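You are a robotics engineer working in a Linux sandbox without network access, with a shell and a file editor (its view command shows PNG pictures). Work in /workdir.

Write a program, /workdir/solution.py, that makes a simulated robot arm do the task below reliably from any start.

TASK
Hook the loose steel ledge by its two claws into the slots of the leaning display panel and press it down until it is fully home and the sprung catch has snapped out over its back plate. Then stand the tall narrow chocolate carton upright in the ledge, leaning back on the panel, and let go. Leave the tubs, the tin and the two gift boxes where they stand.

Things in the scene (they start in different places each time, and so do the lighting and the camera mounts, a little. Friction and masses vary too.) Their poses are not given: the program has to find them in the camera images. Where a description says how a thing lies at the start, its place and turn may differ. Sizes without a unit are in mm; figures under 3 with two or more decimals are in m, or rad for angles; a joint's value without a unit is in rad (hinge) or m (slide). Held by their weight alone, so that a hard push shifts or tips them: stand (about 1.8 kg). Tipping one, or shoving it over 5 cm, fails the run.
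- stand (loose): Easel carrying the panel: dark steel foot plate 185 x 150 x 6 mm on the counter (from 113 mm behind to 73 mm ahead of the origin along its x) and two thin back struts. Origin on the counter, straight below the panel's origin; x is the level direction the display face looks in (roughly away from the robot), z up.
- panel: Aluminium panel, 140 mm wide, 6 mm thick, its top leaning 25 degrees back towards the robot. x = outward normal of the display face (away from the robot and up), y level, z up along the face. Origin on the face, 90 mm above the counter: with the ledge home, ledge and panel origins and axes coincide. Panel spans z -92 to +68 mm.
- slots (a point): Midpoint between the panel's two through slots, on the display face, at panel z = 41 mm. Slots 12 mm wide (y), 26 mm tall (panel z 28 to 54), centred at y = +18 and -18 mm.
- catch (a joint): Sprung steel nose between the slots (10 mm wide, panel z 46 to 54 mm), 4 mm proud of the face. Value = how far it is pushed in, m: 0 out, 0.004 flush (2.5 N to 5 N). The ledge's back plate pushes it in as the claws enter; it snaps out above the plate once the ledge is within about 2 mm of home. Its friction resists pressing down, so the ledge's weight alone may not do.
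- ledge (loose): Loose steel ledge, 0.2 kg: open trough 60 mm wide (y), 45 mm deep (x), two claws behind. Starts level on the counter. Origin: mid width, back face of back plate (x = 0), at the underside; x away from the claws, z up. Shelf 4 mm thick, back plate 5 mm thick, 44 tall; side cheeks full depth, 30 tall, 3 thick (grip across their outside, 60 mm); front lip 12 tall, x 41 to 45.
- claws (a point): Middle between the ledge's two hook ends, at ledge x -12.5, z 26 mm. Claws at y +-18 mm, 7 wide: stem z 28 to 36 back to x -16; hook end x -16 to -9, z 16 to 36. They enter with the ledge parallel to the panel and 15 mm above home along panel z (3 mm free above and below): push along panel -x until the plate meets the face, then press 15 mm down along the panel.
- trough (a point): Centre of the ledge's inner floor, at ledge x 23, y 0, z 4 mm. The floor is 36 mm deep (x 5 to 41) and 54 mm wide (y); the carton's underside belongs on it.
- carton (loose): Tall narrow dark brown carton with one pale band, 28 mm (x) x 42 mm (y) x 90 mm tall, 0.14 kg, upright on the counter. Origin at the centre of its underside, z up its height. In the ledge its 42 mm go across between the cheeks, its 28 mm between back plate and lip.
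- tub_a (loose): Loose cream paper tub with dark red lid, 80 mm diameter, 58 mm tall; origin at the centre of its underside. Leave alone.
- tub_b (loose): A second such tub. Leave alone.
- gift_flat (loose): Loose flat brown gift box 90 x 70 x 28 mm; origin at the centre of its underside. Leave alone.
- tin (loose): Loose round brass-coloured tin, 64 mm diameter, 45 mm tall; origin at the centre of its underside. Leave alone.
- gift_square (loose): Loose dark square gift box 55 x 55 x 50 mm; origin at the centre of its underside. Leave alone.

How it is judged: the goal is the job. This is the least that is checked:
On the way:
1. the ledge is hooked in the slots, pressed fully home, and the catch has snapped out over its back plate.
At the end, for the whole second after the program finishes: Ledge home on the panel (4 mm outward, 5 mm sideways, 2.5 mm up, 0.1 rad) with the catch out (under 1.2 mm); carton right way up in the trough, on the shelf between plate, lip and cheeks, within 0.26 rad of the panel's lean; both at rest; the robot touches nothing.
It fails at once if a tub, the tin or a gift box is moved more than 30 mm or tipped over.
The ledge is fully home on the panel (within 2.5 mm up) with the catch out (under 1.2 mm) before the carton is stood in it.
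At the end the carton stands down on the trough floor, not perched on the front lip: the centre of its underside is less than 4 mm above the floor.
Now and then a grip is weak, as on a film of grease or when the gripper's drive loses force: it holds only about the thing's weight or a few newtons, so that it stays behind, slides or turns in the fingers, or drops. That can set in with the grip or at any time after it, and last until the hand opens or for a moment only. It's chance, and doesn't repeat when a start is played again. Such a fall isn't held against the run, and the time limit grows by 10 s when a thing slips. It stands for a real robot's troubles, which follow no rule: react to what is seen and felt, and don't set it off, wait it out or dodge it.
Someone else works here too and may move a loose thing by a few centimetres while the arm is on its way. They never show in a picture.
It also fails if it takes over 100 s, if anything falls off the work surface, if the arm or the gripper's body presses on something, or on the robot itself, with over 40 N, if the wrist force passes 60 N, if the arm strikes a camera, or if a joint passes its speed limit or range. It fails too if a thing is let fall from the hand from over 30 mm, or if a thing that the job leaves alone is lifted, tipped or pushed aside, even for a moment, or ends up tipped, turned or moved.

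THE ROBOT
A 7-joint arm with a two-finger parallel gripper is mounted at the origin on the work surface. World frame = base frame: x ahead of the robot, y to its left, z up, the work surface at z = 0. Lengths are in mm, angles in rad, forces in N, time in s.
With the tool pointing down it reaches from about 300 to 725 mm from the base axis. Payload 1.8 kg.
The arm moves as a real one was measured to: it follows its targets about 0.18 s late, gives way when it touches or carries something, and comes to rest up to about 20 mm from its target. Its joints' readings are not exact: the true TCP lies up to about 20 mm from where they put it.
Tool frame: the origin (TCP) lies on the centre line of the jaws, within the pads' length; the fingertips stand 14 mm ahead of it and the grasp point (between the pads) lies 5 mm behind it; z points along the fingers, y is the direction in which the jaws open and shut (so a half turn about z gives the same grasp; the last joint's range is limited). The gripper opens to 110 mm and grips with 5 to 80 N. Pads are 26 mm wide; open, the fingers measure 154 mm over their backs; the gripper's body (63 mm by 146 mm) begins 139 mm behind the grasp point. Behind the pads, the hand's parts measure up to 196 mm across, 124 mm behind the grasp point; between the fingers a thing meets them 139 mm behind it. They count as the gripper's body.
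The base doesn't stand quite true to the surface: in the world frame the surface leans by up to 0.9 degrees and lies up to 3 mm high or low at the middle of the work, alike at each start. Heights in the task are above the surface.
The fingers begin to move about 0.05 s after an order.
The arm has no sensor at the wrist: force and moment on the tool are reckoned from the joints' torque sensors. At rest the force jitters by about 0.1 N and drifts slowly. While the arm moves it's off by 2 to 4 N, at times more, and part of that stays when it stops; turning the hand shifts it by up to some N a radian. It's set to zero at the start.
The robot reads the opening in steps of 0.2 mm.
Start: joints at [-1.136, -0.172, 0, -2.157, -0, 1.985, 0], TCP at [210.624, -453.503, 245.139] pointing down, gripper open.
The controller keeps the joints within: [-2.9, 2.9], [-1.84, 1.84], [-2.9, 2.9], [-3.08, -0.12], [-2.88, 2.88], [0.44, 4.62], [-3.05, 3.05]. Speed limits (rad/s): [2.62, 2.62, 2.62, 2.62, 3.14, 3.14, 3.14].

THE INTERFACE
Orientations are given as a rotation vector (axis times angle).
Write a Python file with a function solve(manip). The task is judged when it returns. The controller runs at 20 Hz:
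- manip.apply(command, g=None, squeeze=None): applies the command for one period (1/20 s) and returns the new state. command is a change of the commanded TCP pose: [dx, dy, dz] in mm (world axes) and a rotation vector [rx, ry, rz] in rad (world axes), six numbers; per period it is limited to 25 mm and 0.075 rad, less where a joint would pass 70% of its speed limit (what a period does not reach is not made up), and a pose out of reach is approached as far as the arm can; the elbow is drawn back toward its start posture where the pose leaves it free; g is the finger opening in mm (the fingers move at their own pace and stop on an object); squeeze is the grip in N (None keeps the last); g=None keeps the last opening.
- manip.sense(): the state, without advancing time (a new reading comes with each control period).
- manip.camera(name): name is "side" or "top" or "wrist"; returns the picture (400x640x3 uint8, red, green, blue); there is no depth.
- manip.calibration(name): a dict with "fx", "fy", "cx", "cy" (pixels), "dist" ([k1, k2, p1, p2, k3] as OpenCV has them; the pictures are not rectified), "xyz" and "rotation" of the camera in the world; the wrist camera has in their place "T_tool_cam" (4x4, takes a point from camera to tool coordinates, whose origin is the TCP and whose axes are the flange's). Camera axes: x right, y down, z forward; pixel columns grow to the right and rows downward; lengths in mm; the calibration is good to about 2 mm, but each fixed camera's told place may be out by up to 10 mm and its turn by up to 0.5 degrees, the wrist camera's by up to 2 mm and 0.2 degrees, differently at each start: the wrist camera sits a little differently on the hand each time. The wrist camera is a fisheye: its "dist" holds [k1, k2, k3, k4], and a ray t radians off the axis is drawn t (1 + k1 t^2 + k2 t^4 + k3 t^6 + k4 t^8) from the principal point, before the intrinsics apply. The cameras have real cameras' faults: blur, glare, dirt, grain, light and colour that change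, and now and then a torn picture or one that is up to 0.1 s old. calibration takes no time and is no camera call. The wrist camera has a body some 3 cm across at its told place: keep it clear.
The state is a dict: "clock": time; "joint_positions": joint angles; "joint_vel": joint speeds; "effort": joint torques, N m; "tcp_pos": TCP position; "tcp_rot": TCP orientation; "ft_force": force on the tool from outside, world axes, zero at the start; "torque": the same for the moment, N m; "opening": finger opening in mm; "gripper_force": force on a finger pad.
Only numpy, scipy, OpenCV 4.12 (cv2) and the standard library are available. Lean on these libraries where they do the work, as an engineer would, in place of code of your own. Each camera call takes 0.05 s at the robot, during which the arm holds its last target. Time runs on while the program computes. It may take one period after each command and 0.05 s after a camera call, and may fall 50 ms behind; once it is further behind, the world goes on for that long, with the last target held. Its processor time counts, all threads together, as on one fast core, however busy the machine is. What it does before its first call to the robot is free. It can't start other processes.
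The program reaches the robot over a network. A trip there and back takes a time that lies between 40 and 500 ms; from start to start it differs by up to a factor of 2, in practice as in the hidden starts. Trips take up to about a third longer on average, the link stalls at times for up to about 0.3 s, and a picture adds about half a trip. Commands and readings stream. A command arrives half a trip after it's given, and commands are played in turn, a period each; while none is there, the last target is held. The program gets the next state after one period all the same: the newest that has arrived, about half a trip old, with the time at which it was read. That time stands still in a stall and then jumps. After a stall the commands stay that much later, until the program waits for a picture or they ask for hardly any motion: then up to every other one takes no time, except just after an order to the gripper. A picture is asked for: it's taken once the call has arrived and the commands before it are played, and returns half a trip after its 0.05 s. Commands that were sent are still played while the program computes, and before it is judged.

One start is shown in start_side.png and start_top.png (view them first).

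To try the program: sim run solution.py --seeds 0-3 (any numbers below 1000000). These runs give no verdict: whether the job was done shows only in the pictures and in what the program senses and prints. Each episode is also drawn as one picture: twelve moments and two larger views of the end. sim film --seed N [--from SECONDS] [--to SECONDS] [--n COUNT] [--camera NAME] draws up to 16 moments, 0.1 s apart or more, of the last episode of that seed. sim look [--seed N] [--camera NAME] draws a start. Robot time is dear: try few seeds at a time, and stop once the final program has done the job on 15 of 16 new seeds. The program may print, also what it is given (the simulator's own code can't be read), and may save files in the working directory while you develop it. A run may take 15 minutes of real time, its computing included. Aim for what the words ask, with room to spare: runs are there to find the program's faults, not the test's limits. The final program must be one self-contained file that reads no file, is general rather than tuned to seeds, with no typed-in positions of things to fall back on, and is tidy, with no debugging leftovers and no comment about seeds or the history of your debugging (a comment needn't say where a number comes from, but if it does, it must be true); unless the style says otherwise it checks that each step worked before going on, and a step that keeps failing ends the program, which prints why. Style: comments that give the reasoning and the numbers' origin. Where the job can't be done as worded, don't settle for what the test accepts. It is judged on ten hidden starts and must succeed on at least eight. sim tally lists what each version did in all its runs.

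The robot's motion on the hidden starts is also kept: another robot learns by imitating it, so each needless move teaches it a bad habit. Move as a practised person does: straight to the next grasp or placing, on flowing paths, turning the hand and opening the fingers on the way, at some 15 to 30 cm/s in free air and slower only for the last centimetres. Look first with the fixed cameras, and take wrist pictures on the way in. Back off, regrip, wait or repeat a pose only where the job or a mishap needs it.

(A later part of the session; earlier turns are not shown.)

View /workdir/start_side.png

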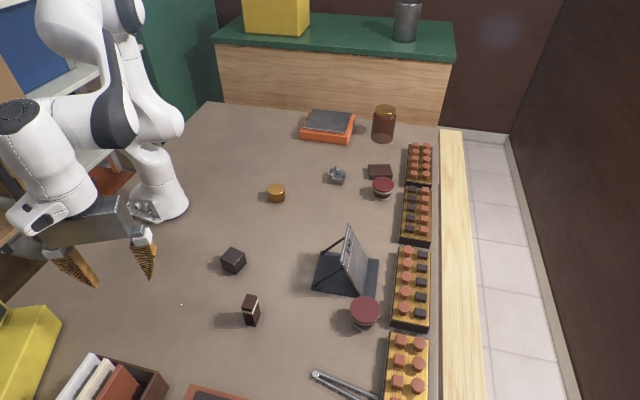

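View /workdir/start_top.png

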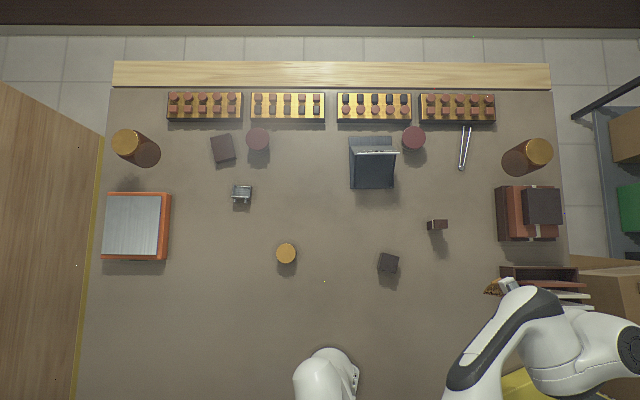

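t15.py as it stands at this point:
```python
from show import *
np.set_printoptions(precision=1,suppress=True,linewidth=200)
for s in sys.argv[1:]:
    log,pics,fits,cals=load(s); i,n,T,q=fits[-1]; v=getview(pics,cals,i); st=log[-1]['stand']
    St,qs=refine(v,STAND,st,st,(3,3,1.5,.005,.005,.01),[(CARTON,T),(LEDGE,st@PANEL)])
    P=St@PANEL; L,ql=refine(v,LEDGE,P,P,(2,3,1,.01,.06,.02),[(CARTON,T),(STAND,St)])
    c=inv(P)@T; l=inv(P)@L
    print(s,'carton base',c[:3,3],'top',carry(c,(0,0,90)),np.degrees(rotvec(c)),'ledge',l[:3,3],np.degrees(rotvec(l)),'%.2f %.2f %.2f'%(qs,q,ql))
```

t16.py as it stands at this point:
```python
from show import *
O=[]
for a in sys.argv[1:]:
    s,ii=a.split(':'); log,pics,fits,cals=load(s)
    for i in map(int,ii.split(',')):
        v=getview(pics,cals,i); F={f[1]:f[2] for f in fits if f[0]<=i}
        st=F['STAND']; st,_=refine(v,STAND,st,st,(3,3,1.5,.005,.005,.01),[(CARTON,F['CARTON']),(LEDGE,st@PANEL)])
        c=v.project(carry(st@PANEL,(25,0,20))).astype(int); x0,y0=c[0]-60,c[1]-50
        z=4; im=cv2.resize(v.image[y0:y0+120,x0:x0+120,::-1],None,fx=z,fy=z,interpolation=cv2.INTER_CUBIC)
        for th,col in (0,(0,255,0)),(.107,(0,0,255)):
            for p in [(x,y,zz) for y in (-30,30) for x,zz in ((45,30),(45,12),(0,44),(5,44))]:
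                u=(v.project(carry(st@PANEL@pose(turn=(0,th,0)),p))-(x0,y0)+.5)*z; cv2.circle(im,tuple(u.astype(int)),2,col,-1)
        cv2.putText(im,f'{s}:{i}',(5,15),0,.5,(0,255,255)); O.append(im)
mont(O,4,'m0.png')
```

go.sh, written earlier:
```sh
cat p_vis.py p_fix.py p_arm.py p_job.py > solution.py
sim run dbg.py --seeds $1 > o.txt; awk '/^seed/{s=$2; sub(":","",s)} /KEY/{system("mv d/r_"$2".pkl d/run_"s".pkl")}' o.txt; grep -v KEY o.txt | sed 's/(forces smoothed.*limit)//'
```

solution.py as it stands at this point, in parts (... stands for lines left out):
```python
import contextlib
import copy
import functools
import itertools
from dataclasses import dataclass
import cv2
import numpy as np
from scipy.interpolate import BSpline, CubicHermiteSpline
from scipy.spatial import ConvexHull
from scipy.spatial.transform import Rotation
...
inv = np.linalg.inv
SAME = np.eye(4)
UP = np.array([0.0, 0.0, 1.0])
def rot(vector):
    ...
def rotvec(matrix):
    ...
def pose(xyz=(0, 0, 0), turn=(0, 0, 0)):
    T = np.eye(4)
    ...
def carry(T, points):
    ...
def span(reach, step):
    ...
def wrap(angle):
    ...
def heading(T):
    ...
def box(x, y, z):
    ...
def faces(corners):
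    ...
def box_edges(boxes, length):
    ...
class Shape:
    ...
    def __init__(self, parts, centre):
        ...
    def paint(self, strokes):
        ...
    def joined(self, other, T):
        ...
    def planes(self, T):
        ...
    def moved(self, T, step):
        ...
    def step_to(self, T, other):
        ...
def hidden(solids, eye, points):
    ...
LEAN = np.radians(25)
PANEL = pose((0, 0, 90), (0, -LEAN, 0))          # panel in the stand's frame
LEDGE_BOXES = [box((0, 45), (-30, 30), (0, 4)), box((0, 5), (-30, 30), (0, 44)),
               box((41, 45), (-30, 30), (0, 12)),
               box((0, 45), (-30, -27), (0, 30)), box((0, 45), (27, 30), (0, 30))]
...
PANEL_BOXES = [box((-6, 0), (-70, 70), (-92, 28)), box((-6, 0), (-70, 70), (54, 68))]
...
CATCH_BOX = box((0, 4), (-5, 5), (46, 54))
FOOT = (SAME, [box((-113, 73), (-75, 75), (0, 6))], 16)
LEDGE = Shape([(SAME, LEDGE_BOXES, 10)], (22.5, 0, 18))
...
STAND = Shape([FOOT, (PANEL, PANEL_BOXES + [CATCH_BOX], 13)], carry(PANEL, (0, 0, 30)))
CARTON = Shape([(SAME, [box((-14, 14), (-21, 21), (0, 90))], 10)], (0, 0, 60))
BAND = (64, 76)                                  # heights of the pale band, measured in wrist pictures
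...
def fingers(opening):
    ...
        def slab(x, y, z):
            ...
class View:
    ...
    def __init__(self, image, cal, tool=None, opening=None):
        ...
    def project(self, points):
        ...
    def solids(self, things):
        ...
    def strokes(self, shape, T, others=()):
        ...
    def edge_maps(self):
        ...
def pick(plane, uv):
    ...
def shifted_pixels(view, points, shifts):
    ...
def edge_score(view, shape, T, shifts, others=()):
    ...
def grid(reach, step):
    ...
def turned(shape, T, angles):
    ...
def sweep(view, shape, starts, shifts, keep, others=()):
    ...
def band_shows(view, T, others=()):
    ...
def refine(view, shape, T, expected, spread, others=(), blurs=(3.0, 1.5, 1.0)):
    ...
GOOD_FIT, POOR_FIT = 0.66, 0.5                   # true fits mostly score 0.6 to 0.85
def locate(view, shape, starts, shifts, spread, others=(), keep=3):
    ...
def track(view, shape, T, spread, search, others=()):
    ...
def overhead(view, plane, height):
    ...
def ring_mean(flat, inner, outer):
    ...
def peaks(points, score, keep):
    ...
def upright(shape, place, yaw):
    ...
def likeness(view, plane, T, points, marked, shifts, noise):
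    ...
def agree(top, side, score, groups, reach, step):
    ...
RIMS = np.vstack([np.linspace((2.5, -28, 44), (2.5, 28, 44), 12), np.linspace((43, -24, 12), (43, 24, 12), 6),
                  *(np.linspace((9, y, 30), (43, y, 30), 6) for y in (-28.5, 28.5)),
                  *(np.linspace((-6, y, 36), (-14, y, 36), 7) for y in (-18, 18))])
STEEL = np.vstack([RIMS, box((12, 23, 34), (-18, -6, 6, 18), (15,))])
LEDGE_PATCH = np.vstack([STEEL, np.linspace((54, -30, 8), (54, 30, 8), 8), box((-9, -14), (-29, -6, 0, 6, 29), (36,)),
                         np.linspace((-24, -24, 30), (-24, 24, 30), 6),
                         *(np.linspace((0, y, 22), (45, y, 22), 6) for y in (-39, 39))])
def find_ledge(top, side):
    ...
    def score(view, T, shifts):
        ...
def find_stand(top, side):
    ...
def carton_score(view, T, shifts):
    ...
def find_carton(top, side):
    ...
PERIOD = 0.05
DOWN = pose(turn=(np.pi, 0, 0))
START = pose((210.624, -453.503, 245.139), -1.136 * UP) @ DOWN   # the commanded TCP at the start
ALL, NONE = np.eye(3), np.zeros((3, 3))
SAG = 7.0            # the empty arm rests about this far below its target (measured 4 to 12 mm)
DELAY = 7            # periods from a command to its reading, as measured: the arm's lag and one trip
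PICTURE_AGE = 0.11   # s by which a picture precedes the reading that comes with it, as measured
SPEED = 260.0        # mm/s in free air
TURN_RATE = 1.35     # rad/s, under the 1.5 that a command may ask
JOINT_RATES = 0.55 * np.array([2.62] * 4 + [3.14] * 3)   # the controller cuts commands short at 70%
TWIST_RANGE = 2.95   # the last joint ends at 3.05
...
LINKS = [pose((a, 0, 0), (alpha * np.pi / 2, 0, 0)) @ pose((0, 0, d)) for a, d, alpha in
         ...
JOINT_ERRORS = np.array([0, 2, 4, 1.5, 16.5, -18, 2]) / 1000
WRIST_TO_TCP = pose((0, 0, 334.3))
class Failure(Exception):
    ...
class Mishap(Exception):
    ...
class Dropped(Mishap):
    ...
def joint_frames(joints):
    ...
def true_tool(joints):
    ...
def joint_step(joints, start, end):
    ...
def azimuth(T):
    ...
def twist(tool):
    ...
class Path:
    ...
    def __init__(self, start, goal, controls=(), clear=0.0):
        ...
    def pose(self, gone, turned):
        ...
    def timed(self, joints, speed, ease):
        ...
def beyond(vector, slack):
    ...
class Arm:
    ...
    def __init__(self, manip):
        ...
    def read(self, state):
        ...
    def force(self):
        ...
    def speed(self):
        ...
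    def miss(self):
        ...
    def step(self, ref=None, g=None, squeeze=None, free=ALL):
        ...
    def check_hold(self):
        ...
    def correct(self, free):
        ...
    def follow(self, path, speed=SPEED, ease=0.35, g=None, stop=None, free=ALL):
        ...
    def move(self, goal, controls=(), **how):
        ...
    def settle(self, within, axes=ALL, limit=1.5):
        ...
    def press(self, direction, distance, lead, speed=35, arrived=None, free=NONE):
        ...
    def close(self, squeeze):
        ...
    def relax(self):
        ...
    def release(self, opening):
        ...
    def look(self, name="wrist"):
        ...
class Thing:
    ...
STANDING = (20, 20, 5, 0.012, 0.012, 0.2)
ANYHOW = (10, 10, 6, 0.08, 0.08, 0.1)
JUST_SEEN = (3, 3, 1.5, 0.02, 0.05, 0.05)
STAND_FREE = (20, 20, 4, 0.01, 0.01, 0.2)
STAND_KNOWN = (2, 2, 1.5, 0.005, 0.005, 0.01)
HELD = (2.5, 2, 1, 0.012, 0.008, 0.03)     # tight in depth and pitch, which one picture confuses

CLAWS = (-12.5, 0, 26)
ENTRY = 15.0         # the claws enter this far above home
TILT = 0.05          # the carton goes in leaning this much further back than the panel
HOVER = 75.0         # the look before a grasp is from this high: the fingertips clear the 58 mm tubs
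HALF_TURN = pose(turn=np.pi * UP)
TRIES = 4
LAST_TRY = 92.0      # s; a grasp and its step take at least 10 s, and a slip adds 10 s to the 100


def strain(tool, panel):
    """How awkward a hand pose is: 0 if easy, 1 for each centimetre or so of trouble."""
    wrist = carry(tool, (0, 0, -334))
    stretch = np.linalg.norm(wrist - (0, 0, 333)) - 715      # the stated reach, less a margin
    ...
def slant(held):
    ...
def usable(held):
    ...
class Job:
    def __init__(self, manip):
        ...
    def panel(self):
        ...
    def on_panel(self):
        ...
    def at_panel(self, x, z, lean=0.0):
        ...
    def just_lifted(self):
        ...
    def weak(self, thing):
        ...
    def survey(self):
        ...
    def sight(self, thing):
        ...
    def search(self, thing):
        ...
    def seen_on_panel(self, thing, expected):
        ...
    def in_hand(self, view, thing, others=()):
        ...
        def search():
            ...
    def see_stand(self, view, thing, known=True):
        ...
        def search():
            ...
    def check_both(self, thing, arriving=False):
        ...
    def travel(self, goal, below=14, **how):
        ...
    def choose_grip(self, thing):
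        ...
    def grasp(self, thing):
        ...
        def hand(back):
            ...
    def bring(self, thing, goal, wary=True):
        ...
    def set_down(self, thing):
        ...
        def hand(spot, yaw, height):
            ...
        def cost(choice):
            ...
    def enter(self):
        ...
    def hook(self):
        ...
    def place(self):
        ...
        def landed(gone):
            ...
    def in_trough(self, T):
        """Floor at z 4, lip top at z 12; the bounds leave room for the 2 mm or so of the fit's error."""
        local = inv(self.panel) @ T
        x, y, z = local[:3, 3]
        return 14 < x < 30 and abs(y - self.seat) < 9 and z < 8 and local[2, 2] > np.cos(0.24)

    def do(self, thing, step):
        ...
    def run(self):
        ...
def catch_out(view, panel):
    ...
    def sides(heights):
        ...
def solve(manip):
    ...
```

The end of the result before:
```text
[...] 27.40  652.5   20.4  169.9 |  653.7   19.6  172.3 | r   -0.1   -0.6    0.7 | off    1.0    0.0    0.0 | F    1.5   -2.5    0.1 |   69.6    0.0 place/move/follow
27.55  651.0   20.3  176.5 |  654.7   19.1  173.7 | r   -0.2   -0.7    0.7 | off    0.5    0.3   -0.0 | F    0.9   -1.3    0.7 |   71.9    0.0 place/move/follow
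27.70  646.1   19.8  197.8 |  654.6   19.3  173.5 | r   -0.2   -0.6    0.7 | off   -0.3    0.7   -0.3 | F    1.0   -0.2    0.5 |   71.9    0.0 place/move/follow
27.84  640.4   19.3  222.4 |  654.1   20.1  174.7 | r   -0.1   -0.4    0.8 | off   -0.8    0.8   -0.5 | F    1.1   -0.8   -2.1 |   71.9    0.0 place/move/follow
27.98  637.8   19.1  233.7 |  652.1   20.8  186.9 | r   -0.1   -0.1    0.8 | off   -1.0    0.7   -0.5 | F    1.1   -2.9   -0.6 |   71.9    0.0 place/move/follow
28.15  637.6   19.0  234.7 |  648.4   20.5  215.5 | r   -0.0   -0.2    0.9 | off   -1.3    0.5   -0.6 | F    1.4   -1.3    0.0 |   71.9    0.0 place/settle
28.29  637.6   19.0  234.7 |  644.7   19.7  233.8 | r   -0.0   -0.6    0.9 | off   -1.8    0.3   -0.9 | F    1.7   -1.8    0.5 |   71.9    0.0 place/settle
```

```bash
cd /workdir && sh go.sh 20-21 | grep -v "LEDGE\|find"; sh go.sh 16-16 | grep -v "LEDGE\|find"; python t15.py 16 20 21 22; python - <<'E'
import pickle,os
a=[]
for s in 20,21,22,16:
    n=len(pickle.load(open(f'/workdir/d/run_{s}.pkl','rb'))[1]); a.append(f'{s}:{n-3},{n-1}')
os.system('cd /workdir; python t16.py '+' '.join(a))
E
```

View /workdir/m0.png

```text
seed 20: ran (43.15 s, 1.42 s of it while the program computed)
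  peaks : {'wrist_N': 12.57, 'joint_speed': 0.33}; upsets: ['ledge was moved 26 mm at 3.7 s']
  printed:
     10.7 3 STAND [ 654.7 -104.2    6.1] [0.2 0.2 0.5] q=0.81 129ms rel [60.3 -1.2 49.6] [-0.   2.1  0.3]
    INJECT weak 10.775
     13.0 4 STAND [ 656.5 -104.2    7.6] [0.6 0.2 0.7] q=0.77 18ms rel [22.9  0.6 11.3] [ 0.1  2.5 -0.5]
     15.1 5 STAND [ 656.4 -104.1    7.5] [0.7 0.2 0.8] q=0.82 19ms rel [17.6 -0.5 13.5] [-0.2 -5.9 -0.2]
     16.8 6 STAND [ 656.1 -104.6    7.8] [0.6 0.2 0.5] q=0.76 26ms rel [25.7  3.  11.8] [ 0.7 -6.3  0.9]
     18.0 7 STAND [ 656.8 -105.3    8.5] [0.7 0.1 0.6] q=0.77 31ms rel [27.  -0.4 10.5] [0.8 0.  1.1]
     19.2 8 STAND [ 656.1 -105.2    7.7] [0.6 0.1 0.4] q=0.76 19ms rel [30.4 -0.7 14.1] [ 0.7 -0.4  0.9]
     22.0 9 STAND [ 656.3 -105.1    7.6] [ 0.7 -0.   0.8] q=0.72 28ms rel [-0.4  0.2 -0.1] [ 0.3  5.8 -0.5]
    23.4 s, ledge: the ledge is hooked but not home
     28.9 11 STAND [ 656.5 -104.6    7.4] [ 0.6 -0.   1.1] q=0.72 15ms rel [-0.4 -0.2 -0.7] [-0.   0.8 -0.7]
          catch_out True
     32.3 12 CARTON [ 423.8 -333.1    3.2] [ 0.5 -0.2 25.2] q=0.84 103ms 
     37.3 13 CARTON [ 667.5 -108.1  169.9] [25.7 -0.5  2. ] q=0.79 15ms held [ 2.4  2.4 68.3] -0.4
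     37.3 13 STAND [ 655.6 -104.8    7.5] [0.7 0.2 0.7] q=0.78 24ms rel [43.  -2.8 59.7] [-0.1 -1.   1.5]
     40.1 14 CARTON [ 673.7 -105.3  108.7] [28.   0.4  0.3] q=0.71 16ms held [ 2.3  2.  68.5] -0.4
     40.1 14 STAND [ 656.2 -104.     7.5] [0.5 0.4 0.6] q=0.75 28ms rel [21.3 -0.8  2.3] [-0.1 -3.7 -0.3]
     41.8 15 CARTON [ 676.4 -105.3  112.7] [30.8  0.7  0.6] q=0.71 17ms 
    Done: the ledge is home and the carton stands in it.
seed 21: ran (33.42 s, 0.78 s of it while the program computed)
  peaks : {'wrist_N': 10.93, 'joint_speed': 0.55}
  printed:
      9.8 3 STAND [629.8  83.6   7.1] [  0.1  -0.  -14.4] q=0.80 68ms rel [68.8  5.2 46.1] [-1.   1.3 -2. ]
     12.8 4 STAND [630.9  84.5   7.6] [  0.3   0.2 -14.2] q=0.73 20ms rel [26.  -3.5 15.5] [-1.1  1.4  0.3]
     15.5 5 STAND [631.8  84.6   8.8] [  0.6   0.5 -14.5] q=0.80 19ms rel [ 0.3 -2.6 -1.4] [-0.4  0.6  1. ]
          catch_out True
     18.7 6 CARTON [ 650.8 -244.2    7.4] [ 0.2 -0.4 48. ] q=0.80 92ms 
     23.1 7 CARTON [642.6  77.4 171.3] [ 25.5  -0.6 -13.6] q=0.73 16ms held [ 0.8  3.3 69.5] 0.0
     23.1 7 STAND [631.7  84.4   8.8] [  0.8   0.4 -14.6] q=0.70 23ms rel [43.8 -2.9 59.4] [-0.5 -0.6  1.4]
    INJECT 23.2333 [617.9  83.2 238.2]
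    23.8 s, carton: it has slipped out of the fingers
     25.3 8 CARTON [645.6  73.  110.6] [ 21.3   0.6 -13.9] q=0.69 14ms 
     26.1 9 CARTON [646.7  72.4 111.4] [ 21.9   0.9 -14.1] q=0.70 20ms 
     30.2 10 CARTON [647.6  78.9 111.2] [ 26.8   0.4 -13.2] q=0.65 110ms held [ 4.  -0.8 72.2] -2.1
     30.2 10 STAND [631.9  83.9   8.5] [  0.6   0.6 -14.7] q=0.71 26ms rel [21.1  0.2  3.9] [ 0.5 -2.3  1.4]
     32.1 11 CARTON [645.9  79.6 110.2] [ 25.4   0.6 -14.5] q=0.76 18ms 
    Done: the ledge is home and the carton stands in it.
seed 20 drawn, picture: /workdir/pics/film_68_20.png
seed 21 drawn, picture: /workdir/pics/film_68_21.png
2 run
seed 16: ran (31.23 s, 1.25 s of it while the program computed)
  peaks : {'wrist_N': 19.62, 'joint_speed': 0.46}; upsets: ['ledge was moved 20 mm at 2.2 s']
  printed:
    6.5 s, ledge: the grip has gone weak
    7.2 s, ledge: it has slipped out of the fingers
     14.1 5 STAND [515.   99.6   6.3] [ 0.4  0.3 -5.6] q=0.81 102ms rel [59.7 -7.4 52.5] [-0.3  2.2  1.1]
     15.6 6 STAND [515.5  99.2   6.9] [ 0.5  0.4 -5.6] q=0.83 20ms rel [23.3  1.  15.4] [-0.4  2.   1. ]
     18.5 7 STAND [515.4  98.9   6.5] [ 0.4  0.4 -5.6] q=0.81 19ms rel [ 0.5 -1.7 -1.7] [-0.6  0.8  0. ]
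          catch_out True
     21.3 8 CARTON [561.1 291.    8.5] [ 0.7 -0.2 67.1] q=0.82 90ms 
     25.3 9 CARTON [525.4  94.2 169.1] [24.7  0.1 -5.7] q=0.58 150ms held [ 1.5  2.6 70.3] 0.1
     25.3 9 STAND [515.   99.1   6.2] [ 0.6  0.4 -5.5] q=0.76 30ms rel [42.1 -2.5 60.8] [-0.4  0.1 -0.1]
     28.1 10 CARTON [536.2  97.6 112.8] [29.   1.4 -4.7] q=0.51 108ms held [ 2.9  0.6 70.1] -0.8
     28.1 10 STAND [515.4  99.4   5.7] [ 0.2  0.4 -5.4] q=0.75 26ms rel [26.5  0.8  6.4] [ 1.3 -5.2  0.1]
     29.8 11 CARTON [529.5  98.  111.1] [24.8  1.3 -6.1] q=0.73 81ms 
    Done: the ledge is home and the carton stands in it.
seed 16 drawn, picture: /workdir/pics/film_69_16.png
1 run
16 carton base [20.4 -0.7  7.6] top [19.9 -1.8 97.6] [ 0.7 -0.3 -0.6] ledge [ 3.5 -2.9 -2.8] [ 0.  -6.6  0.5] 0.82 0.73 0.64
20 carton base [26.  -0.5  4.3] top [14.9 -1.1 93.6] [ 0.4 -7.1 -0.2] ledge [ 2.9 -0.7 -2.3] [-0.  -5.5 -0.1] 0.84 0.71 0.69
21 carton base [18.7  0.3  2.8] top [17.6  0.3 92.8] [ 0.  -0.7  0.1] ledge [ 0.1 -1.9 -0.5] [ 0.1 -0.2 -0.1] 0.79 0.76 0.67
22 carton base [25.9  0.9  3.6] top [14.5  0.7 92.9] [ 0.1 -7.3  0.1] ledge [-0.4  0.4  0. ] [-0.   1.6  0.1] 0.75 0.70 0.62
```

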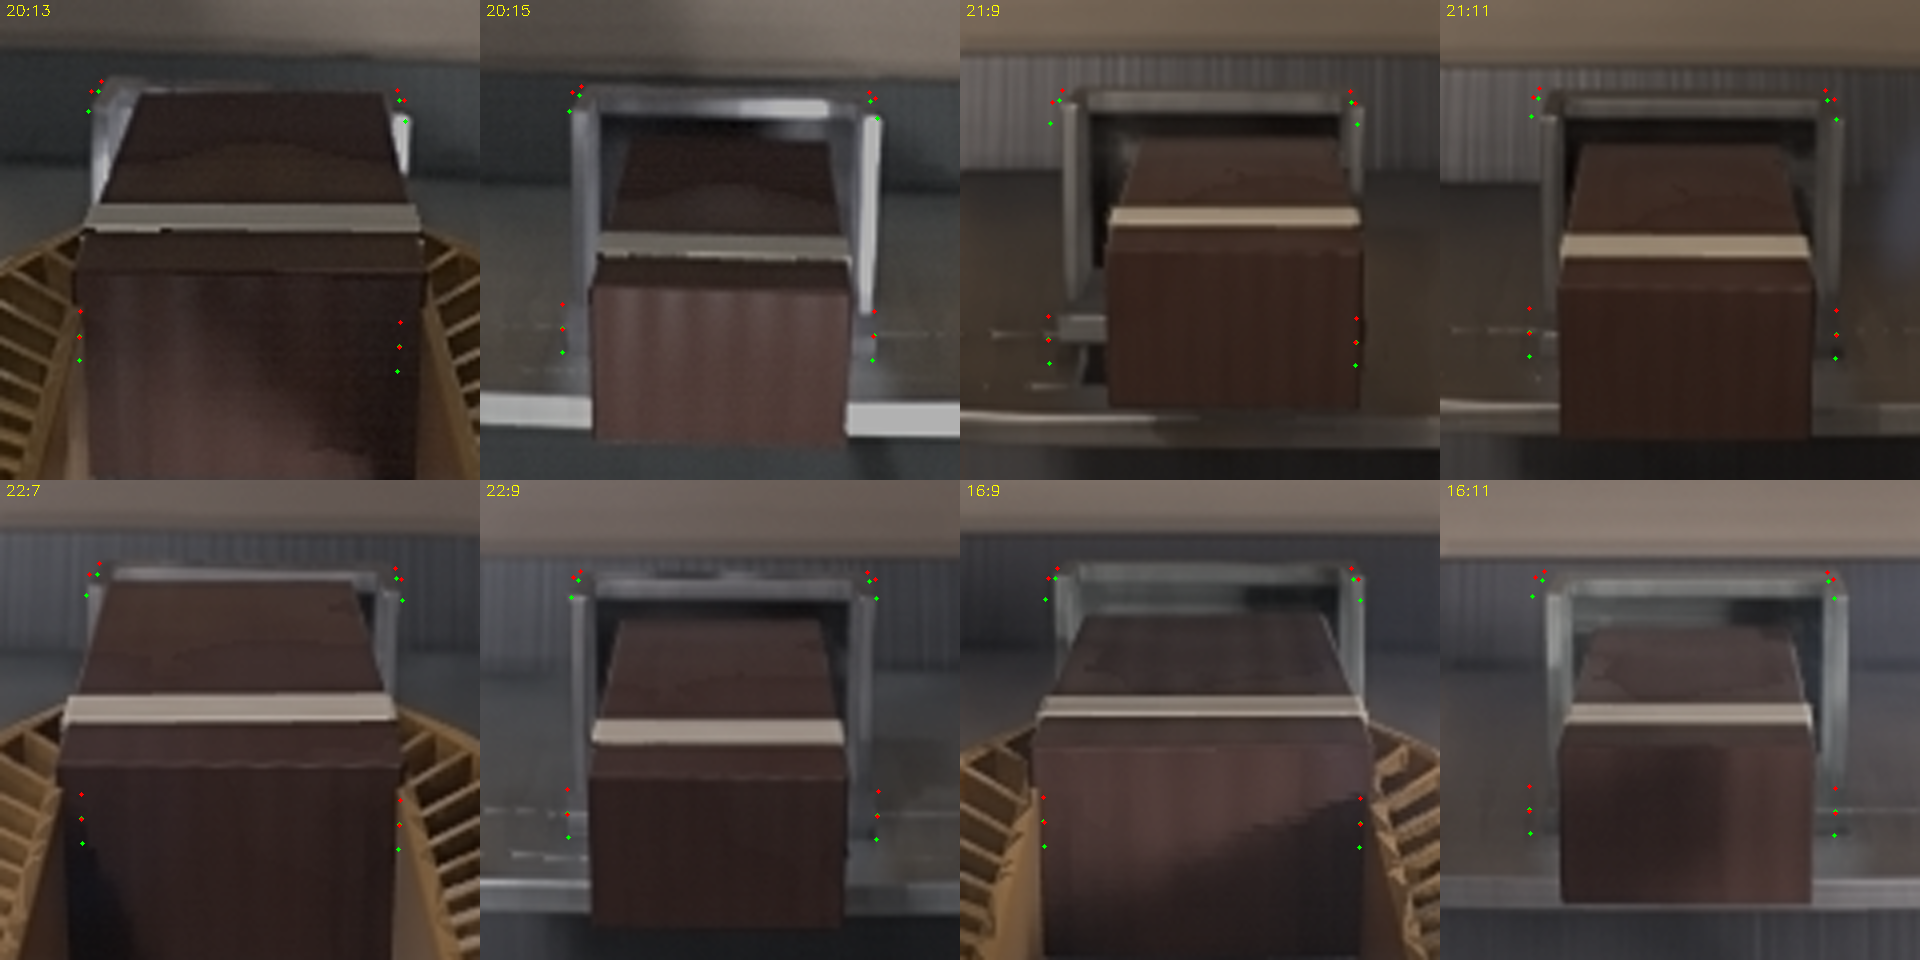

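```bash
cd /workdir && rm -f inject.json && cat > ed6.py <<'E'
s=open('p_job.py').read()
def rep(a,b):
    global s
    assert s.count(a)==1,(s.count(a),a); s=s.replace(a,b)
rep('''"""Floor at z 4, lip top at z 12; the bounds leave room for the 2 mm or so of the fit's error."""''',
'''"""The floor is at z 4 and a carton perched on the lip at 12 or more; the fit errs by some 3 mm."""''')
rep('14 < x < 30 and abs(y - self.seat) < 9 and z < 8','13 < x < 32 and abs(y - self.seat) < 9 and z < 9.5')
rep('LAST_TRY = 92.0      # s; a grasp and its step take at least 10 s, and a slip adds 10 s to the 100','LAST_TRY = 88.0      # a grasp and its step take some 12 of the 100 s allowed')
open('p_job.py','w').write(s)
s=open('p_vis.py').read()
s='''"""Hook the ledge into the display panel, then stand the carton in it.

The fixed cameras give rough places. From there on, edge models of the ledge, the stand and the carton
are fitted to wrist pictures. A held thing and the stand are measured in the same picture, so the errors
of the arm and of the camera mount largely cancel. Contacts rely on the arm's own softness.

Lengths are in mm, angles in rad; poses are 4x4 matrices.
"""
'''+s
open('p_vis.py','w').write(s)
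E
python ed6.py; cat p_vis.py p_fix.py p_arm.py p_job.py > solution.py; awk 'length>120{print FILENAME": "FNR": "length}' p_*.py; python -m pyflakes solution.py; cat p_job.py; wc -l solution.py
```

```text
p_job.py: 43: 123
p_job.py: 170: 123
p_job.py: 199: 125
p_job.py: 387: 122
p_vis.py: 232: 125
# ---------------------------------------------------------------- the job

@dataclass
class Thing:
    name: str
    shape: Shape
    handle: tuple        # where the TCP goes, in the thing's frame
    widths: dict         # width across each of its axes that can be gripped; the job needs y (1)
    squeeze: float
    sag: float           # how far its weight lowers the arm
    rests: tuple         # turns that lay it on its other stable faces
    home: tuple          # where it belongs, in the panel's frame
    at: np.ndarray = None
    origin: np.ndarray = None      # where it was first picked up, so a place known to be free
    tumbled: bool = False


# Priors for the fits: standard deviations of shift and turn in the thing's own axes.
STANDING = (20, 20, 5, 0.012, 0.012, 0.2)
ANYHOW = (10, 10, 6, 0.08, 0.08, 0.1)
JUST_SEEN = (3, 3, 1.5, 0.02, 0.05, 0.05)
STAND_FREE = (20, 20, 4, 0.01, 0.01, 0.2)
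STAND_KNOWN = (2, 2, 1.5, 0.005, 0.005, 0.01)
HELD = (2.5, 2, 1, 0.012, 0.008, 0.03)     # tight in depth and pitch, which one picture confuses

CLAWS = (-12.5, 0, 26)
ENTRY = 15.0         # the claws enter this far above home
TILT = 0.05          # the carton goes in leaning this much further back than the panel
HOVER = 75.0         # the look before a grasp is from this high: the fingertips clear the 58 mm tubs
HALF_TURN = pose(turn=np.pi * UP)
TRIES = 4
LAST_TRY = 88.0      # a grasp and its step take some 12 of the 100 s allowed


def strain(tool, panel):
    """How awkward a hand pose is: 0 if easy, 1 for each centimetre or so of trouble."""
    wrist = carry(tool, (0, 0, -334))
    stretch = np.linalg.norm(wrist - (0, 0, 333)) - 715      # the stated reach, less a margin
    cramp = 340 - np.hypot(*wrist[:2])
    body = carry(inv(panel) @ tool, np.vstack([box((-30, 30), (-95, 0, 95), (-130, -210)), [(95, 0, -208)]]))
    near = 15 - np.linalg.norm(body - np.clip(body, (-6, -70, -92), (0, 70, 68)), axis=1).min()
    behind = ((body[:, 0] < -6) & (np.abs(body[:, 1]) < 80) & (body[:, 2] < 68) & (body[:, 0] > -110)).any()
    return (max(stretch, 0) + max(cramp, 0) + max(near, 0)) / 10 + 10 * behind + 5 * max(abs(twist(tool)) - TWIST_RANGE, 0)


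def slant(held):
    """Turn of a held thing about the jaw axis; 0 when the fingers point straight down it."""
    return np.arctan2(held[0, 2], -held[2, 2])


def usable(held):
    """Held across its y, camera on its front side, and the hand not leaning into the panel."""
    return held[1, 1] < -0.9 and -0.3 < slant(held) < 0.12


class Job:
    def __init__(self, manip):
        self.arm = Arm(manip)
        # The ledge is gripped near its centre of mass (x 14), as far back as leaves the 26 mm pads
        # clear of the panel. The carton is gripped high enough for the fingertips to stay out of the trough.
        self.ledge = Thing("ledge", LEDGE, handle=(20, 0, 20), widths={1: 60}, squeeze=50, sag=4,
                           rests=((0, -0.785, 0), (0, 1.571, 0), (0, -2.805, 0)), home=(0, 0, 0))
        self.carton = Thing("carton", CARTON, handle=(0, 0, 68), widths={1: 42, 0: 28}, squeeze=30, sag=3,
                            rests=((0, 1.571, 0), (1.571, 0, 0)), home=(19, 0, 4))
        self.stand = None
        self.display = STAND         # the stand, later with the ledge on it
        self.floor = 4.0             # the counter's height as the wrist camera measures it
        self.held = None             # the held thing in the tool frame
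        self.gripped = None          # the same as it was at the grasp or after a slip: the prior for later fits
        self.taken = None            # the hand's pose at the grasp
        self.seat = 0.0              # how far sideways the hooked ledge sits

    @property
    def panel(self):
        return self.stand @ PANEL

    def on_panel(self):
        """Where the held thing is in the panel's frame."""
        return (inv(self.panel) @ self.arm.tool @ self.held)[:3, 3]

    def at_panel(self, x, z, lean=0.0):
        """The hand pose that puts the held thing there, square to the panel or leaning further back."""
        return self.panel @ pose((x, self.seat, z), (0, -lean, 0)) @ inv(self.held)

    def just_lifted(self):
        return np.linalg.norm((self.arm.tool - self.taken)[:3, 3]) < 75

    def weak(self, thing):
        return max(state["gripper_force"] for state in self.arm.states[-2:]) < 0.5 * thing.squeeze

    # ------------------------------------------------------------ looking

    def survey(self):
        """Rough places from the fixed cameras. True finds scored at least 2.7, 1.2 and 2.2 in practice."""
        best = [(None, 0.0)] * 3
        for _ in range(3):
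            top, side = self.arm.look("top"), self.arm.look("side")
            for i, (find, sure) in enumerate(((find_ledge, 2.6), (find_stand, 1.15), (find_carton, 2.15))):
                if best[i][1] < 1:
                    T, score = find(top, side)
                    best[i] = max(best[i], (T, score / sure), key=lambda item: item[1])
            if min(score for _, score in best) >= 1:
                break
        if min(score for _, score in best) < 0.7:
            raise Failure("the fixed cameras do not show the ledge, the stand and the carton")
        self.ledge.at, self.stand, self.carton.at = (pose(self.floor * UP) @ T for T, _ in best)

    def sight(self, thing):
        """Find a loose thing in a wrist picture, near where it is thought to be."""
        spread = ANYHOW if thing.tumbled or thing.at[2, 2] < 0.99 else STANDING
        fits, others = [], [(self.display, self.stand)]
        for reach, turn in ((55, 0.4), (75, 3.1)):
            view = self.arm.look()
            starts = turned(thing.shape, thing.at, span(turn, 0.1))
            sweep_around = functools.partial(locate, view, thing.shape, starts, grid(reach, 2.5), spread, others)
            # A fallen thing has just been found from close by, so its place is already known well.
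            fits.append(track(view, thing.shape, thing.at, JUST_SEEN, sweep_around, others) if thing.tumbled
                        else sweep_around())
            T, quality = max(fits, key=lambda fit: fit[1])
            if quality > 0.58:
                break
        if quality < POOR_FIT:
            thing.tumbled = True
            raise Mishap(f"the {thing.name} is not where it was expected")
        thing.at = T

    def search(self, thing):
        """Look down on the place where a thing fell, for each way that it can lie, and then around it."""
        arm, shape, others = self.arm, thing.shape, [(self.display, self.stand)]
        fell = carry(thing.at, shape.centre) * (1, 1, 0)
        if np.linalg.norm(carry(inv(self.panel) @ thing.at, (0, 0, 0)) - thing.home) < 90:
            self.travel(self.panel @ pose(np.add(thing.home, (20, self.seat, 135))) @ DOWN, g=thing.widths[1] + 35)
            arm.settle(8)
            if self.seen_on_panel(thing, self.panel @ pose(np.add(thing.home, (0, self.seat, 0)))):
                return
            fell = carry(self.stand, (90, 0, 0)) * (1, 1, 0)         # it has slid down the face
        corners = np.vstack(shape.corners)
        lying = [pose(turn=turn) for turn in ((0, 0, 0), *thing.rests)]
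        lying = [pose((0, 0, self.floor + 1 - carry(T, corners)[:, 2].min()) - carry(T, shape.centre) * (1, 1, 0)) @ T
                 for T in lying]
        yaws = np.arange(30) * np.pi / 15
        places = [fell + shift for shift in ((20, 0, 0), (20, 150, 0), (20, -150, 0), (-130, 0, 0))]
        for _ in range(4):
            place = places.pop(0)
            # The view is clear of the fingers ahead of them; leaning the hand shortens the reach.
            spot = pose(place, np.arctan2(place[1], place[0]) * UP)
            self.travel(spot @ pose(turn=(0, -0.2, 0)) @ pose((-25, 0, 215)) @ DOWN, g=110)
            arm.settle(4)
            view = arm.look()
            fits = [locate(view, shape, [pose(place + tile, yaw * UP) @ T for tile in grid(76, 76) for yaw in yaws],
                           grid(39, 3), ANYHOW, others, keep=6) for T in lying]
            T, quality = max(fits, key=lambda fit: fit[1])
            if quality > GOOD_FIT:
                thing.at = T
                return
            # A fair fit at the picture's edge deserves a look from straight above.
            centre = carry(T, shape.centre) * (1, 1, 0)
            if quality > 0.6 and np.linalg.norm(centre - place) > 50:
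                places.insert(0, centre)
        raise Failure(f"the {thing.name} fell and cannot be found")

    def seen_on_panel(self, thing, expected):
        """Whether the thing, with the hand off it, sits on the panel at or near the expected pose."""
        others = [(self.display, self.stand)]
        starts = [expected @ pose(turn=(0, angle, 0)) for angle in span(0.3, 0.05)]
        shifts = box(span(10, 2), span(10, 2), (0, 5, 10, 15)) @ self.panel[:3, :3].T
        for _ in range(3):
            view = self.arm.look()
            T, quality = track(view, thing.shape, expected, JUST_SEEN,
                               lambda: locate(view, thing.shape, starts, shifts, (4, 4, 3, 0.1, 0.1, 0.1), others), others)
            if quality > 0.55:
                thing.at = T
                return True
        return False

    def in_hand(self, view, thing, others=()):
        """Measure how the thing sits in the fingers. Returns whether it has slid or turned."""
        was = view.tool @ self.gripped

        def search():
            starts = [view.tool @ pose(turn=(0, angle, 0)) @ self.gripped for angle in span(1.2, 0.08)]
            shifts = box(span(10, 2), span(2, 2), range(-15, 11, 5)) @ view.tool[:3, :3].T
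            T, quality = locate(view, thing.shape, starts, shifts, (4, 2, 4, 0.015, 0.05, 0.04), others)
            # Brushed steel offers edges for many false poses, so a long slide needs the better evidence.
            return T, quality - 0.007 * np.linalg.norm(carry(T, thing.handle) - carry(was, thing.handle))

        thing.at, quality = track(view, thing.shape, was, HELD, search, others)
        self.held = inv(view.tool) @ thing.at
        change = thing.shape.step_to(was, thing.at)
        slipped = np.linalg.norm(change[:3]) > 6 or abs(change[4]) > 0.1
        if slipped:
            self.gripped = self.held
        return slipped

    def see_stand(self, view, thing, known=True):
        others = [(thing.shape, thing.at)]

        def search():
            return locate(view, self.display, turned(STAND, self.stand, span(0.16, 0.04)), grid(60, 2.5), STAND_FREE, others)

        T, quality = track(view, self.display, self.stand, STAND_KNOWN, search, others) if known else search()
        if quality > POOR_FIT:
            self.stand = T
        return quality > POOR_FIT

    def check_both(self, thing, arriving=False):
        """One picture of the held thing and the stand. Returns it, and whether the thing has slipped.

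        On arrival the stand has to show. Later, should glare hide it, its last place holds.
        """
        slipped, known = False, not arriving or self.display is not STAND
        for _ in range(TRIES):
            view = self.arm.look()
            slipped |= self.in_hand(view, thing, [(self.display, self.stand)] if known else ())
            if self.see_stand(view, thing, known):
                return view, slipped
        if arriving:
            raise Failure("the wrist camera does not show the " + ("ledge on the panel" if known else "stand"))
        return view, slipped

    # ------------------------------------------------------------ moving

    def travel(self, goal, below=14, **how):
        """One arc to the goal: straight up first, and just high enough for what hangs `below` the TCP."""
        start, end = self.arm.ref[:3, 3], goal[:3, 3]
        # Panel and carton, widened by about half the width of the fingers.
        obstacles = [(inv(self.panel), (-6, -115, -92), (0, 115, 68))]
        if self.display is STAND:
            obstacles.append((inv(self.carton.at), (-50, -55, 0), (50, 55, 70)))
        far = np.linalg.norm((end - start)[:2]) > 50 or np.linalg.norm(rotvec(inv(self.arm.ref) @ goal)) > 0.5
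        lift = [start + 60 * UP] if far and start[2] < 170 else []
        for height in np.arange(max(end[2], 150 * far, *(p[2] for p in lift)), 420, 15):
            controls = [*lift, np.r_[0.9 * start[:2] + 0.1 * end[:2], max(height, start[2])],
                        np.r_[0.2 * start[:2] + 0.8 * end[:2], height]]
            path = Path(self.arm.ref, goal, controls, clear=30 * len(lift))
            lowest = np.array([carry(T, (0, 0, below)) for T in path.samples])
            gaps = [np.linalg.norm(carry(T, lowest) - np.clip(carry(T, lowest), low, high), axis=1)
                    for T, low, high in obstacles]
            if all(gap.min() >= min(45, 0.9 * gap[0], 0.8 * gap[-1]) for gap in gaps):
                break
        return self.arm.follow(path, **how)

    def choose_grip(self, thing):
        """The hand pose in the thing's frame, and the width gripped.

        The fingers point down the thing's height as nearly as reach allows, which for a thing
        that stands is straight down. Of equal grips, the one that turns the hand least is taken.
        """
        options = []
        for axis, width in thing.widths.items():
            for side in (-1, 1):
                jaw = side * thing.at[:3, axis]
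                if abs(jaw[2]) > 0.45:
                    continue
                yaw = np.arctan2(jaw[0], -jaw[1])
                for lean in span(0.525, 0.0875):
                    tool = pose(carry(thing.at, thing.handle), yaw * UP) @ pose(turn=(0, lean, 0)) @ DOWN
                    # The pads' lowest corner stays 4 mm above the counter.
                    tool[2, 3] = max(tool[2, 3], self.floor + 4 + 14 * np.cos(lean) + 13 * abs(np.sin(lean)))
                    held = inv(tool) @ thing.at
                    # Grips that need a regrasp cost more, and so do those that would tip the camera to the counter.
                    regrasp = axis != 1 or (thing is self.ledge and side == 1)
                    cost = (abs(slant(held)) + 0.3 * abs(lean) + 0.1 * strain(tool, self.panel)
                            + 0.02 * abs(azimuth(tool) + twist(tool) - heading(self.stand))
                            + 0.6 * regrasp + 1.0 * (slant(held) < -0.6))
                    options.append((cost, inv(held), width))
        if not options:
            raise Failure(f"the {thing.name} lies so that it cannot be gripped")
        return min(options, key=lambda option: option[0])[1:]

    def grasp(self, thing):
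        """Come in above the thing, look, and close on it."""
        arm = self.arm
        arm.point = np.zeros(3)
        grip, width = self.choose_grip(thing)

        def hand(back):
            tool = thing.at @ grip @ pose((0, 0, -back))
            # Beyond the last joint's range the closing pads square the thing.
            return tool @ pose(turn=(twist(tool) - np.clip(twist(tool), -TWIST_RANGE, TWIST_RANGE)) * UP)

        self.travel(hand(HOVER), g=width + 45)
        for _ in range(TRIES):
            arm.settle(7)
            was = thing.at
            self.sight(thing)
            if thing is self.carton and thing.at[:3, 1] @ was[:3, 1] < 0:
                thing.at = thing.at @ HALF_TURN      # the carton looks the same either way round
            if np.linalg.norm(rotvec(inv(was) @ thing.at)) > 0.5:
                grip, width = self.choose_grip(thing)
            # The way down can take up this much; for more, go over the thing and look again.
            off = inv(arm.ref) @ hand(HOVER)
            if np.linalg.norm(off[:2, 3]) < 28 and np.linalg.norm(rotvec(off)) < 0.35:
                break
            arm.move(hand(HOVER), speed=160)
        # Moving, the force reads up to 4 N off; 10 N means that a finger has landed on something.
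        unloaded, along = arm.force, hand(0)[:3, 2]
        arrived = arm.move(hand(0), [hand(0.85 * HOVER)[:3, 3], hand(0.5 * HOVER)[:3, 3]], speed=120, g=width + 22,
                           stop=lambda: (unloaded - arm.force) @ along > 10)
        if arrived:
            arm.settle(3.5, limit=0.8)
        if not arrived or arm.miss @ along > 7:
            arm.move(hand(HOVER), speed=150)
            raise Mishap(f"a finger landed on something beside the {thing.name}")
        arm.close(thing.squeeze)
        if abs(arm.opening - width + 2) > 6:       # the pads give about 2 mm
            arm.release(width + 30)
            arm.move(hand(HOVER), speed=150)
            raise Mishap(f"the fingers missed the {thing.name}")
        arm.width, arm.sag, self.taken = arm.opening, SAG + thing.sag, arm.tool
        self.held = inv(arm.tool) @ thing.at
        self.held[1, 3] -= carry(self.held, thing.handle)[1]
        if thing is self.carton and self.held[1, 1] > 0:
            self.held = self.held @ HALF_TURN
        self.gripped = self.held
        if thing.origin is None:
            thing.origin = carry(thing.at, thing.shape.centre) * (1, 1, 0)
            if thing is self.ledge:
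                self.floor = self.stand[2, 3] = self.carton.at[2, 3] = (self.floor + thing.at[2, 3]) / 2

    def bring(self, thing, goal, wary=True):
        """Carry the held thing to a hand pose, watching the fingers.

        If `wary`, a grip that goes weak early on is given up while the counter is still near.
        """
        below = carry(self.held, np.vstack(thing.shape.corners))[:, 2].max()
        if not self.travel(goal, below, stop=lambda: wary and self.just_lifted() and self.weak(thing)):
            raise Mishap("the grip has gone weak")
        self.arm.settle(8)

    def set_down(self, thing):
        """Put the held thing on the counter, to take it afresh.

        The hand leans up to 63 degrees to stand it up; if that is not enough, it is laid a quarter turn short.
        """
        arm = self.arm
        arm.point = np.zeros(3)
        corners = np.vstack(thing.shape.corners)
        spots = [t.origin for t in (self.ledge, self.carton) if t is thing or self.display is not STAND]

        def hand(spot, yaw, height):
            lean = slant(self.held) - np.pi / 2 * (slant(self.held) > 1.33)
            tool = pose(spot, yaw * UP) @ pose(turn=(0, -np.clip(lean, -0.6, 1.1), 0)) @ DOWN
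            placed = carry(tool @ self.held, corners)
            return pose(np.r_[spot[:2] - placed[:, :2].mean(0), self.floor + height - placed[:, 2].min()]) @ tool

        def cost(choice):
            tool = hand(*choice, 0)
            # Leaning is easiest across the arm's direction, now and for the next grasp.
            return (strain(tool, self.panel) + abs(abs(twist(tool)) - np.pi / 2) * abs(slant(self.held))
                    + 0.3 * abs(twist(tool) - twist(arm.ref)) + np.linalg.norm((tool - arm.ref)[:2, 3]) / 500)

        spot, yaw = min(itertools.product(spots, span(np.pi, 0.2)), key=cost)
        self.bring(thing, hand(spot, yaw, 55), wary=False)
        self.in_hand(arm.look(), thing)
        arm.move(hand(spot, yaw, 12), speed=120)
        arm.settle(5)
        arm.press(-UP, 45, 12)
        thing.at = arm.tool @ self.held
        arm.release(arm.width + 30)
        self.held = None
        arm.move(arm.ref @ pose((0, 0, -60)), speed=160)
        # It settles on the nearest stable face, if there is one near.
        ups = [side * rot(turn)[2] for turn in thing.rests for side in ((1, -1) if thing is self.carton else (1,))]
        up = max((thing.at[:3, :3] @ u for u in (UP, *ups)), key=lambda u: u[2])
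        thing.tumbled = up[2] < np.cos(0.3)
        if not thing.tumbled:
            centre = carry(thing.at, thing.shape.centre)
            thing.at = pose(centre, np.cross(up, UP)) @ pose(-centre) @ thing.at
            thing.at[2, 3] += self.floor - carry(thing.at, corners)[:, 2].min()

    # ------------------------------------------------------------ the two steps

    def enter(self):
        """Put the claws through the slots, until the back plate has met the face."""
        arm, ledge = self.arm, self.ledge
        # From here the slots show past the claws, and the fixed cameras' error cannot bring a collision.
        self.bring(ledge, self.at_panel(68, 52))
        self.check_both(ledge, arriving=True)
        for lower in (0, -2, 2):
            if not usable(self.held):
                raise Mishap("the ledge has turned in the fingers")
            if self.weak(ledge):
                raise Mishap("the grip is too weak to push the catch in")
            # The last stretch runs the way of the push, so the joints' friction is already taken up.
            arm.point = carry(self.held, CLAWS)
            arm.move(self.at_panel(26, ENTRY), [self.at_panel(max(0.8 * self.on_panel()[0], 26), ENTRY)[:3, 3]], speed=90)
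            for _ in range(TRIES):
                arm.settle(np.array([4, 2, 2.5]), self.panel[:3, :3].T)
                was = self.panel
                self.check_both(ledge)
                off = np.linalg.norm(self.on_panel()[1:] - (0, ENTRY)) + np.linalg.norm((self.panel - was)[:3, 3]) / 4
                if off < 5:
                    break
                arm.move(self.at_panel(26, ENTRY), speed=60)
            axes = self.panel[:3, :3].T
            arm.move(self.at_panel(22, ENTRY + lower), speed=40, ease=0.15)
            arm.settle(np.array([8, 1.0, 1.2]), axes)       # of the 2.5 and 3 mm that the slots allow
            # 14 mm of lead overcome the catch's 5 N and stay well short of shifting the stand.
            arm.press(-axes[0], 32, 14, 35, lambda gone: gone > 28 and self.on_panel()[0] < 5, axes[1:].T @ axes[1:])
            if self.on_panel()[0] < 8:
                return
            _, slipped = self.check_both(ledge)
            arm.move(self.at_panel(28, ENTRY), speed=80, free=NONE)
            if slipped:
                raise Mishap("the ledge slid in the fingers")
        raise Mishap("the claws do not enter the slots")

    def hook(self):
        arm, ledge = self.arm, self.ledge
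        if np.linalg.norm(self.on_panel() - (0, 0, 7)) > 14:
            self.enter()
        else:
            # Taken afresh where it hangs, it only has to be laid flat on the face.
            arm.point = carry(self.held, CLAWS)
            arm.move(self.at_panel(-8, self.on_panel()[2]), speed=30, free=NONE)
        for lead in (26, 32):
            # Down the face, easing off the push as the hooks take over, since it only adds friction.
            # The first lead gives 10 to 27 N, depending on the arm's posture.
            arm.press(self.panel[:3, :3] @ (0.12, 0, -0.99), 18 + lead, lead, 60,
                      lambda gone: gone > 12 + lead and arm.speed < 4)
            view, slipped = self.check_both(ledge)
            x, y, z = self.on_panel()
            # A hand that has gone well past home has slid on the ledge, or the claws have missed the slots.
            if slipped or x > 8 or z < -6.5:
                break
            flat = x < 4.5 and abs(y) < 5 and np.linalg.norm(rotvec(inv(self.panel) @ ledge.at)) < 0.08
            # Glare can hide the catch; a ledge that sits at home after the harder press passes without it.
            if flat and z < 3.5 and (catch_out(view, self.panel) or (lead > 30 and z < 1)):
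                self.seat = y
                self.display = STAND.joined(LEDGE, PANEL @ pose((0, y, 0)))
                arm.release(86)
                return
            arm.move(pose(-arm.miss - 14 * self.panel[:3, 0]) @ arm.ref, speed=80, ease=0.15, free=NONE)
        # A pull of some 6 N, too little to tip the stand, tells whether it is safe to let go and take a new hold.
        arm.relax()
        arm.press(self.panel[:3, 0], 30, 10)
        if self.on_panel()[0] > x + 14:
            raise Mishap("the ledge is not hooked")
        arm.release(86)
        self.held, ledge.at = None, self.panel @ pose((0, y, np.clip(z, 0, ENTRY)))
        raise Mishap("the ledge is hooked but not home")

    def place(self):
        arm, carton = self.arm, self.carton
        controls = []
        if not self.in_trough(carton.at):
            self.bring(carton, self.at_panel(47, 62, TILT))
            self.check_both(carton, arriving=True)
            if not usable(self.held):
                raise Mishap("the carton has turned in the fingers")
            controls = [self.at_panel(31, 30, TILT)[:3, 3]]
        # The hooks' 3 mm of play let the ledge tip out by 0.1 rad. The carton's back meets the top of the
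        # plate at x 20: aiming 10 mm beyond pushes the ledge flat before the shelf takes any load.
        axes = self.panel[:3, :3].T
        sideways = np.outer(axes[1], axes[1])
        arm.point = self.held[:3, 3].copy()
        arm.move(self.at_panel(10, 21 if controls else 14, TILT), controls, speed=80, free=sideways)
        # At full stretch, friction in the joints and on the plate swallows some 15 mm of lead.
        unloaded = arm.force

        def landed(gone):
            return self.on_panel()[2] < 7 and (arm.force - unloaded) @ axes[2] > 8

        for lead in (20, 28):
            above_floor = (inv(self.panel) @ arm.ref @ self.held)[2, 3] - 4
            arm.press(-axes[2], above_floor + lead, lead + 6, 45, landed, sideways)
            self.check_both(carton)
            if self.in_trough(carton.at):
                break
        else:
            arm.move(self.at_panel(47, 62), [carry(arm.tool, (0, 0, -30))], speed=100)
            raise Mishap("the carton does not go down into the trough")
        arm.release(72)
        self.held = None
        arm.move(pose(axes.T @ (15, 0, 65)) @ arm.ref, speed=200)
        arm.settle(12)
        x, y, _ = (inv(self.panel) @ carton.at)[:3, 3]
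        carton.tumbled = not self.seen_on_panel(carton, self.panel @ pose((x, y, 4)))
        if carton.tumbled or not self.in_trough(carton.at):
            raise Mishap("the carton has not stayed in the trough")

    def in_trough(self, T):
        """The floor is at z 4 and a carton perched on the lip at 12 or more; the fit errs by some 3 mm."""
        local = inv(self.panel) @ T
        x, y, z = local[:3, 3]
        return 13 < x < 32 and abs(y - self.seat) < 9 and z < 9.5 and local[2, 2] > np.cos(0.24)

    def do(self, thing, step):
        """Take the thing and do the step with it, mending what goes wrong."""
        for _ in range(TRIES + 2):
            try:
                if self.held is not None:
                    self.set_down(thing)
                if self.arm.state["clock"] > LAST_TRY:
                    raise Failure(f"no time is left for the {thing.name}")
                if thing.tumbled:
                    self.search(thing)
                self.grasp(thing)
                thing.tumbled = False
                if not usable(self.held):
                    raise Mishap(f"the {thing.name} has to be stood up first")
                step()
                self.held = None
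                return
            except Mishap as mishap:
                print(f"{self.arm.state['clock']:.1f} s, {thing.name}: {mishap}")
                if isinstance(mishap, Dropped):
                    # Lost just after the grasp, it has most likely stayed behind.
                    thing.tumbled = not self.just_lifted()
                    thing.at = (self.arm.tool if thing.tumbled else self.taken) @ self.held
                    self.held = None
        if self.held is not None:
            with contextlib.suppress(Mishap):
                self.set_down(thing)
        raise Failure(f"the step with the {thing.name} keeps going wrong")

    def run(self):
        self.survey()
        self.do(self.ledge, self.hook)
        self.do(self.carton, self.place)


def catch_out(view, panel):
    """Whether the catch stands out over the back plate.

    Flush or out, it shows as a dark patch where the plane x = 4 has z 54 to 61. Only when
    it is out do the patch's sharp sides carry on down, along the nose's front at z 46 to 54.
    """
    across = span(7.5, 0.5)

    def sides(heights):
        spots = view.project(carry(panel, box((4,), across, heights))).reshape(len(across), -1, 2)
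        profile = pick(view.tones, spots).mean(1)
        steep = np.linalg.norm(profile[2:] - profile[:-2], axis=1)
        return steep[:9].max() + steep[-9:].max() - 2 * np.median(steep)

    # The ratio was 0.2 to 0.6 with the catch out and 0.03 with it flush.
    return sides(np.arange(49, 52.6, 0.5)) > 0.12 * sides(np.arange(55.5, 59.6, 0.5))


def solve(manip):
    try:
        Job(manip).run()
    except Failure as reason:
        print("Stopped:", reason)
    else:
        print("Done: the ledge is home and the carton stands in it.")
1298 solution.py
```

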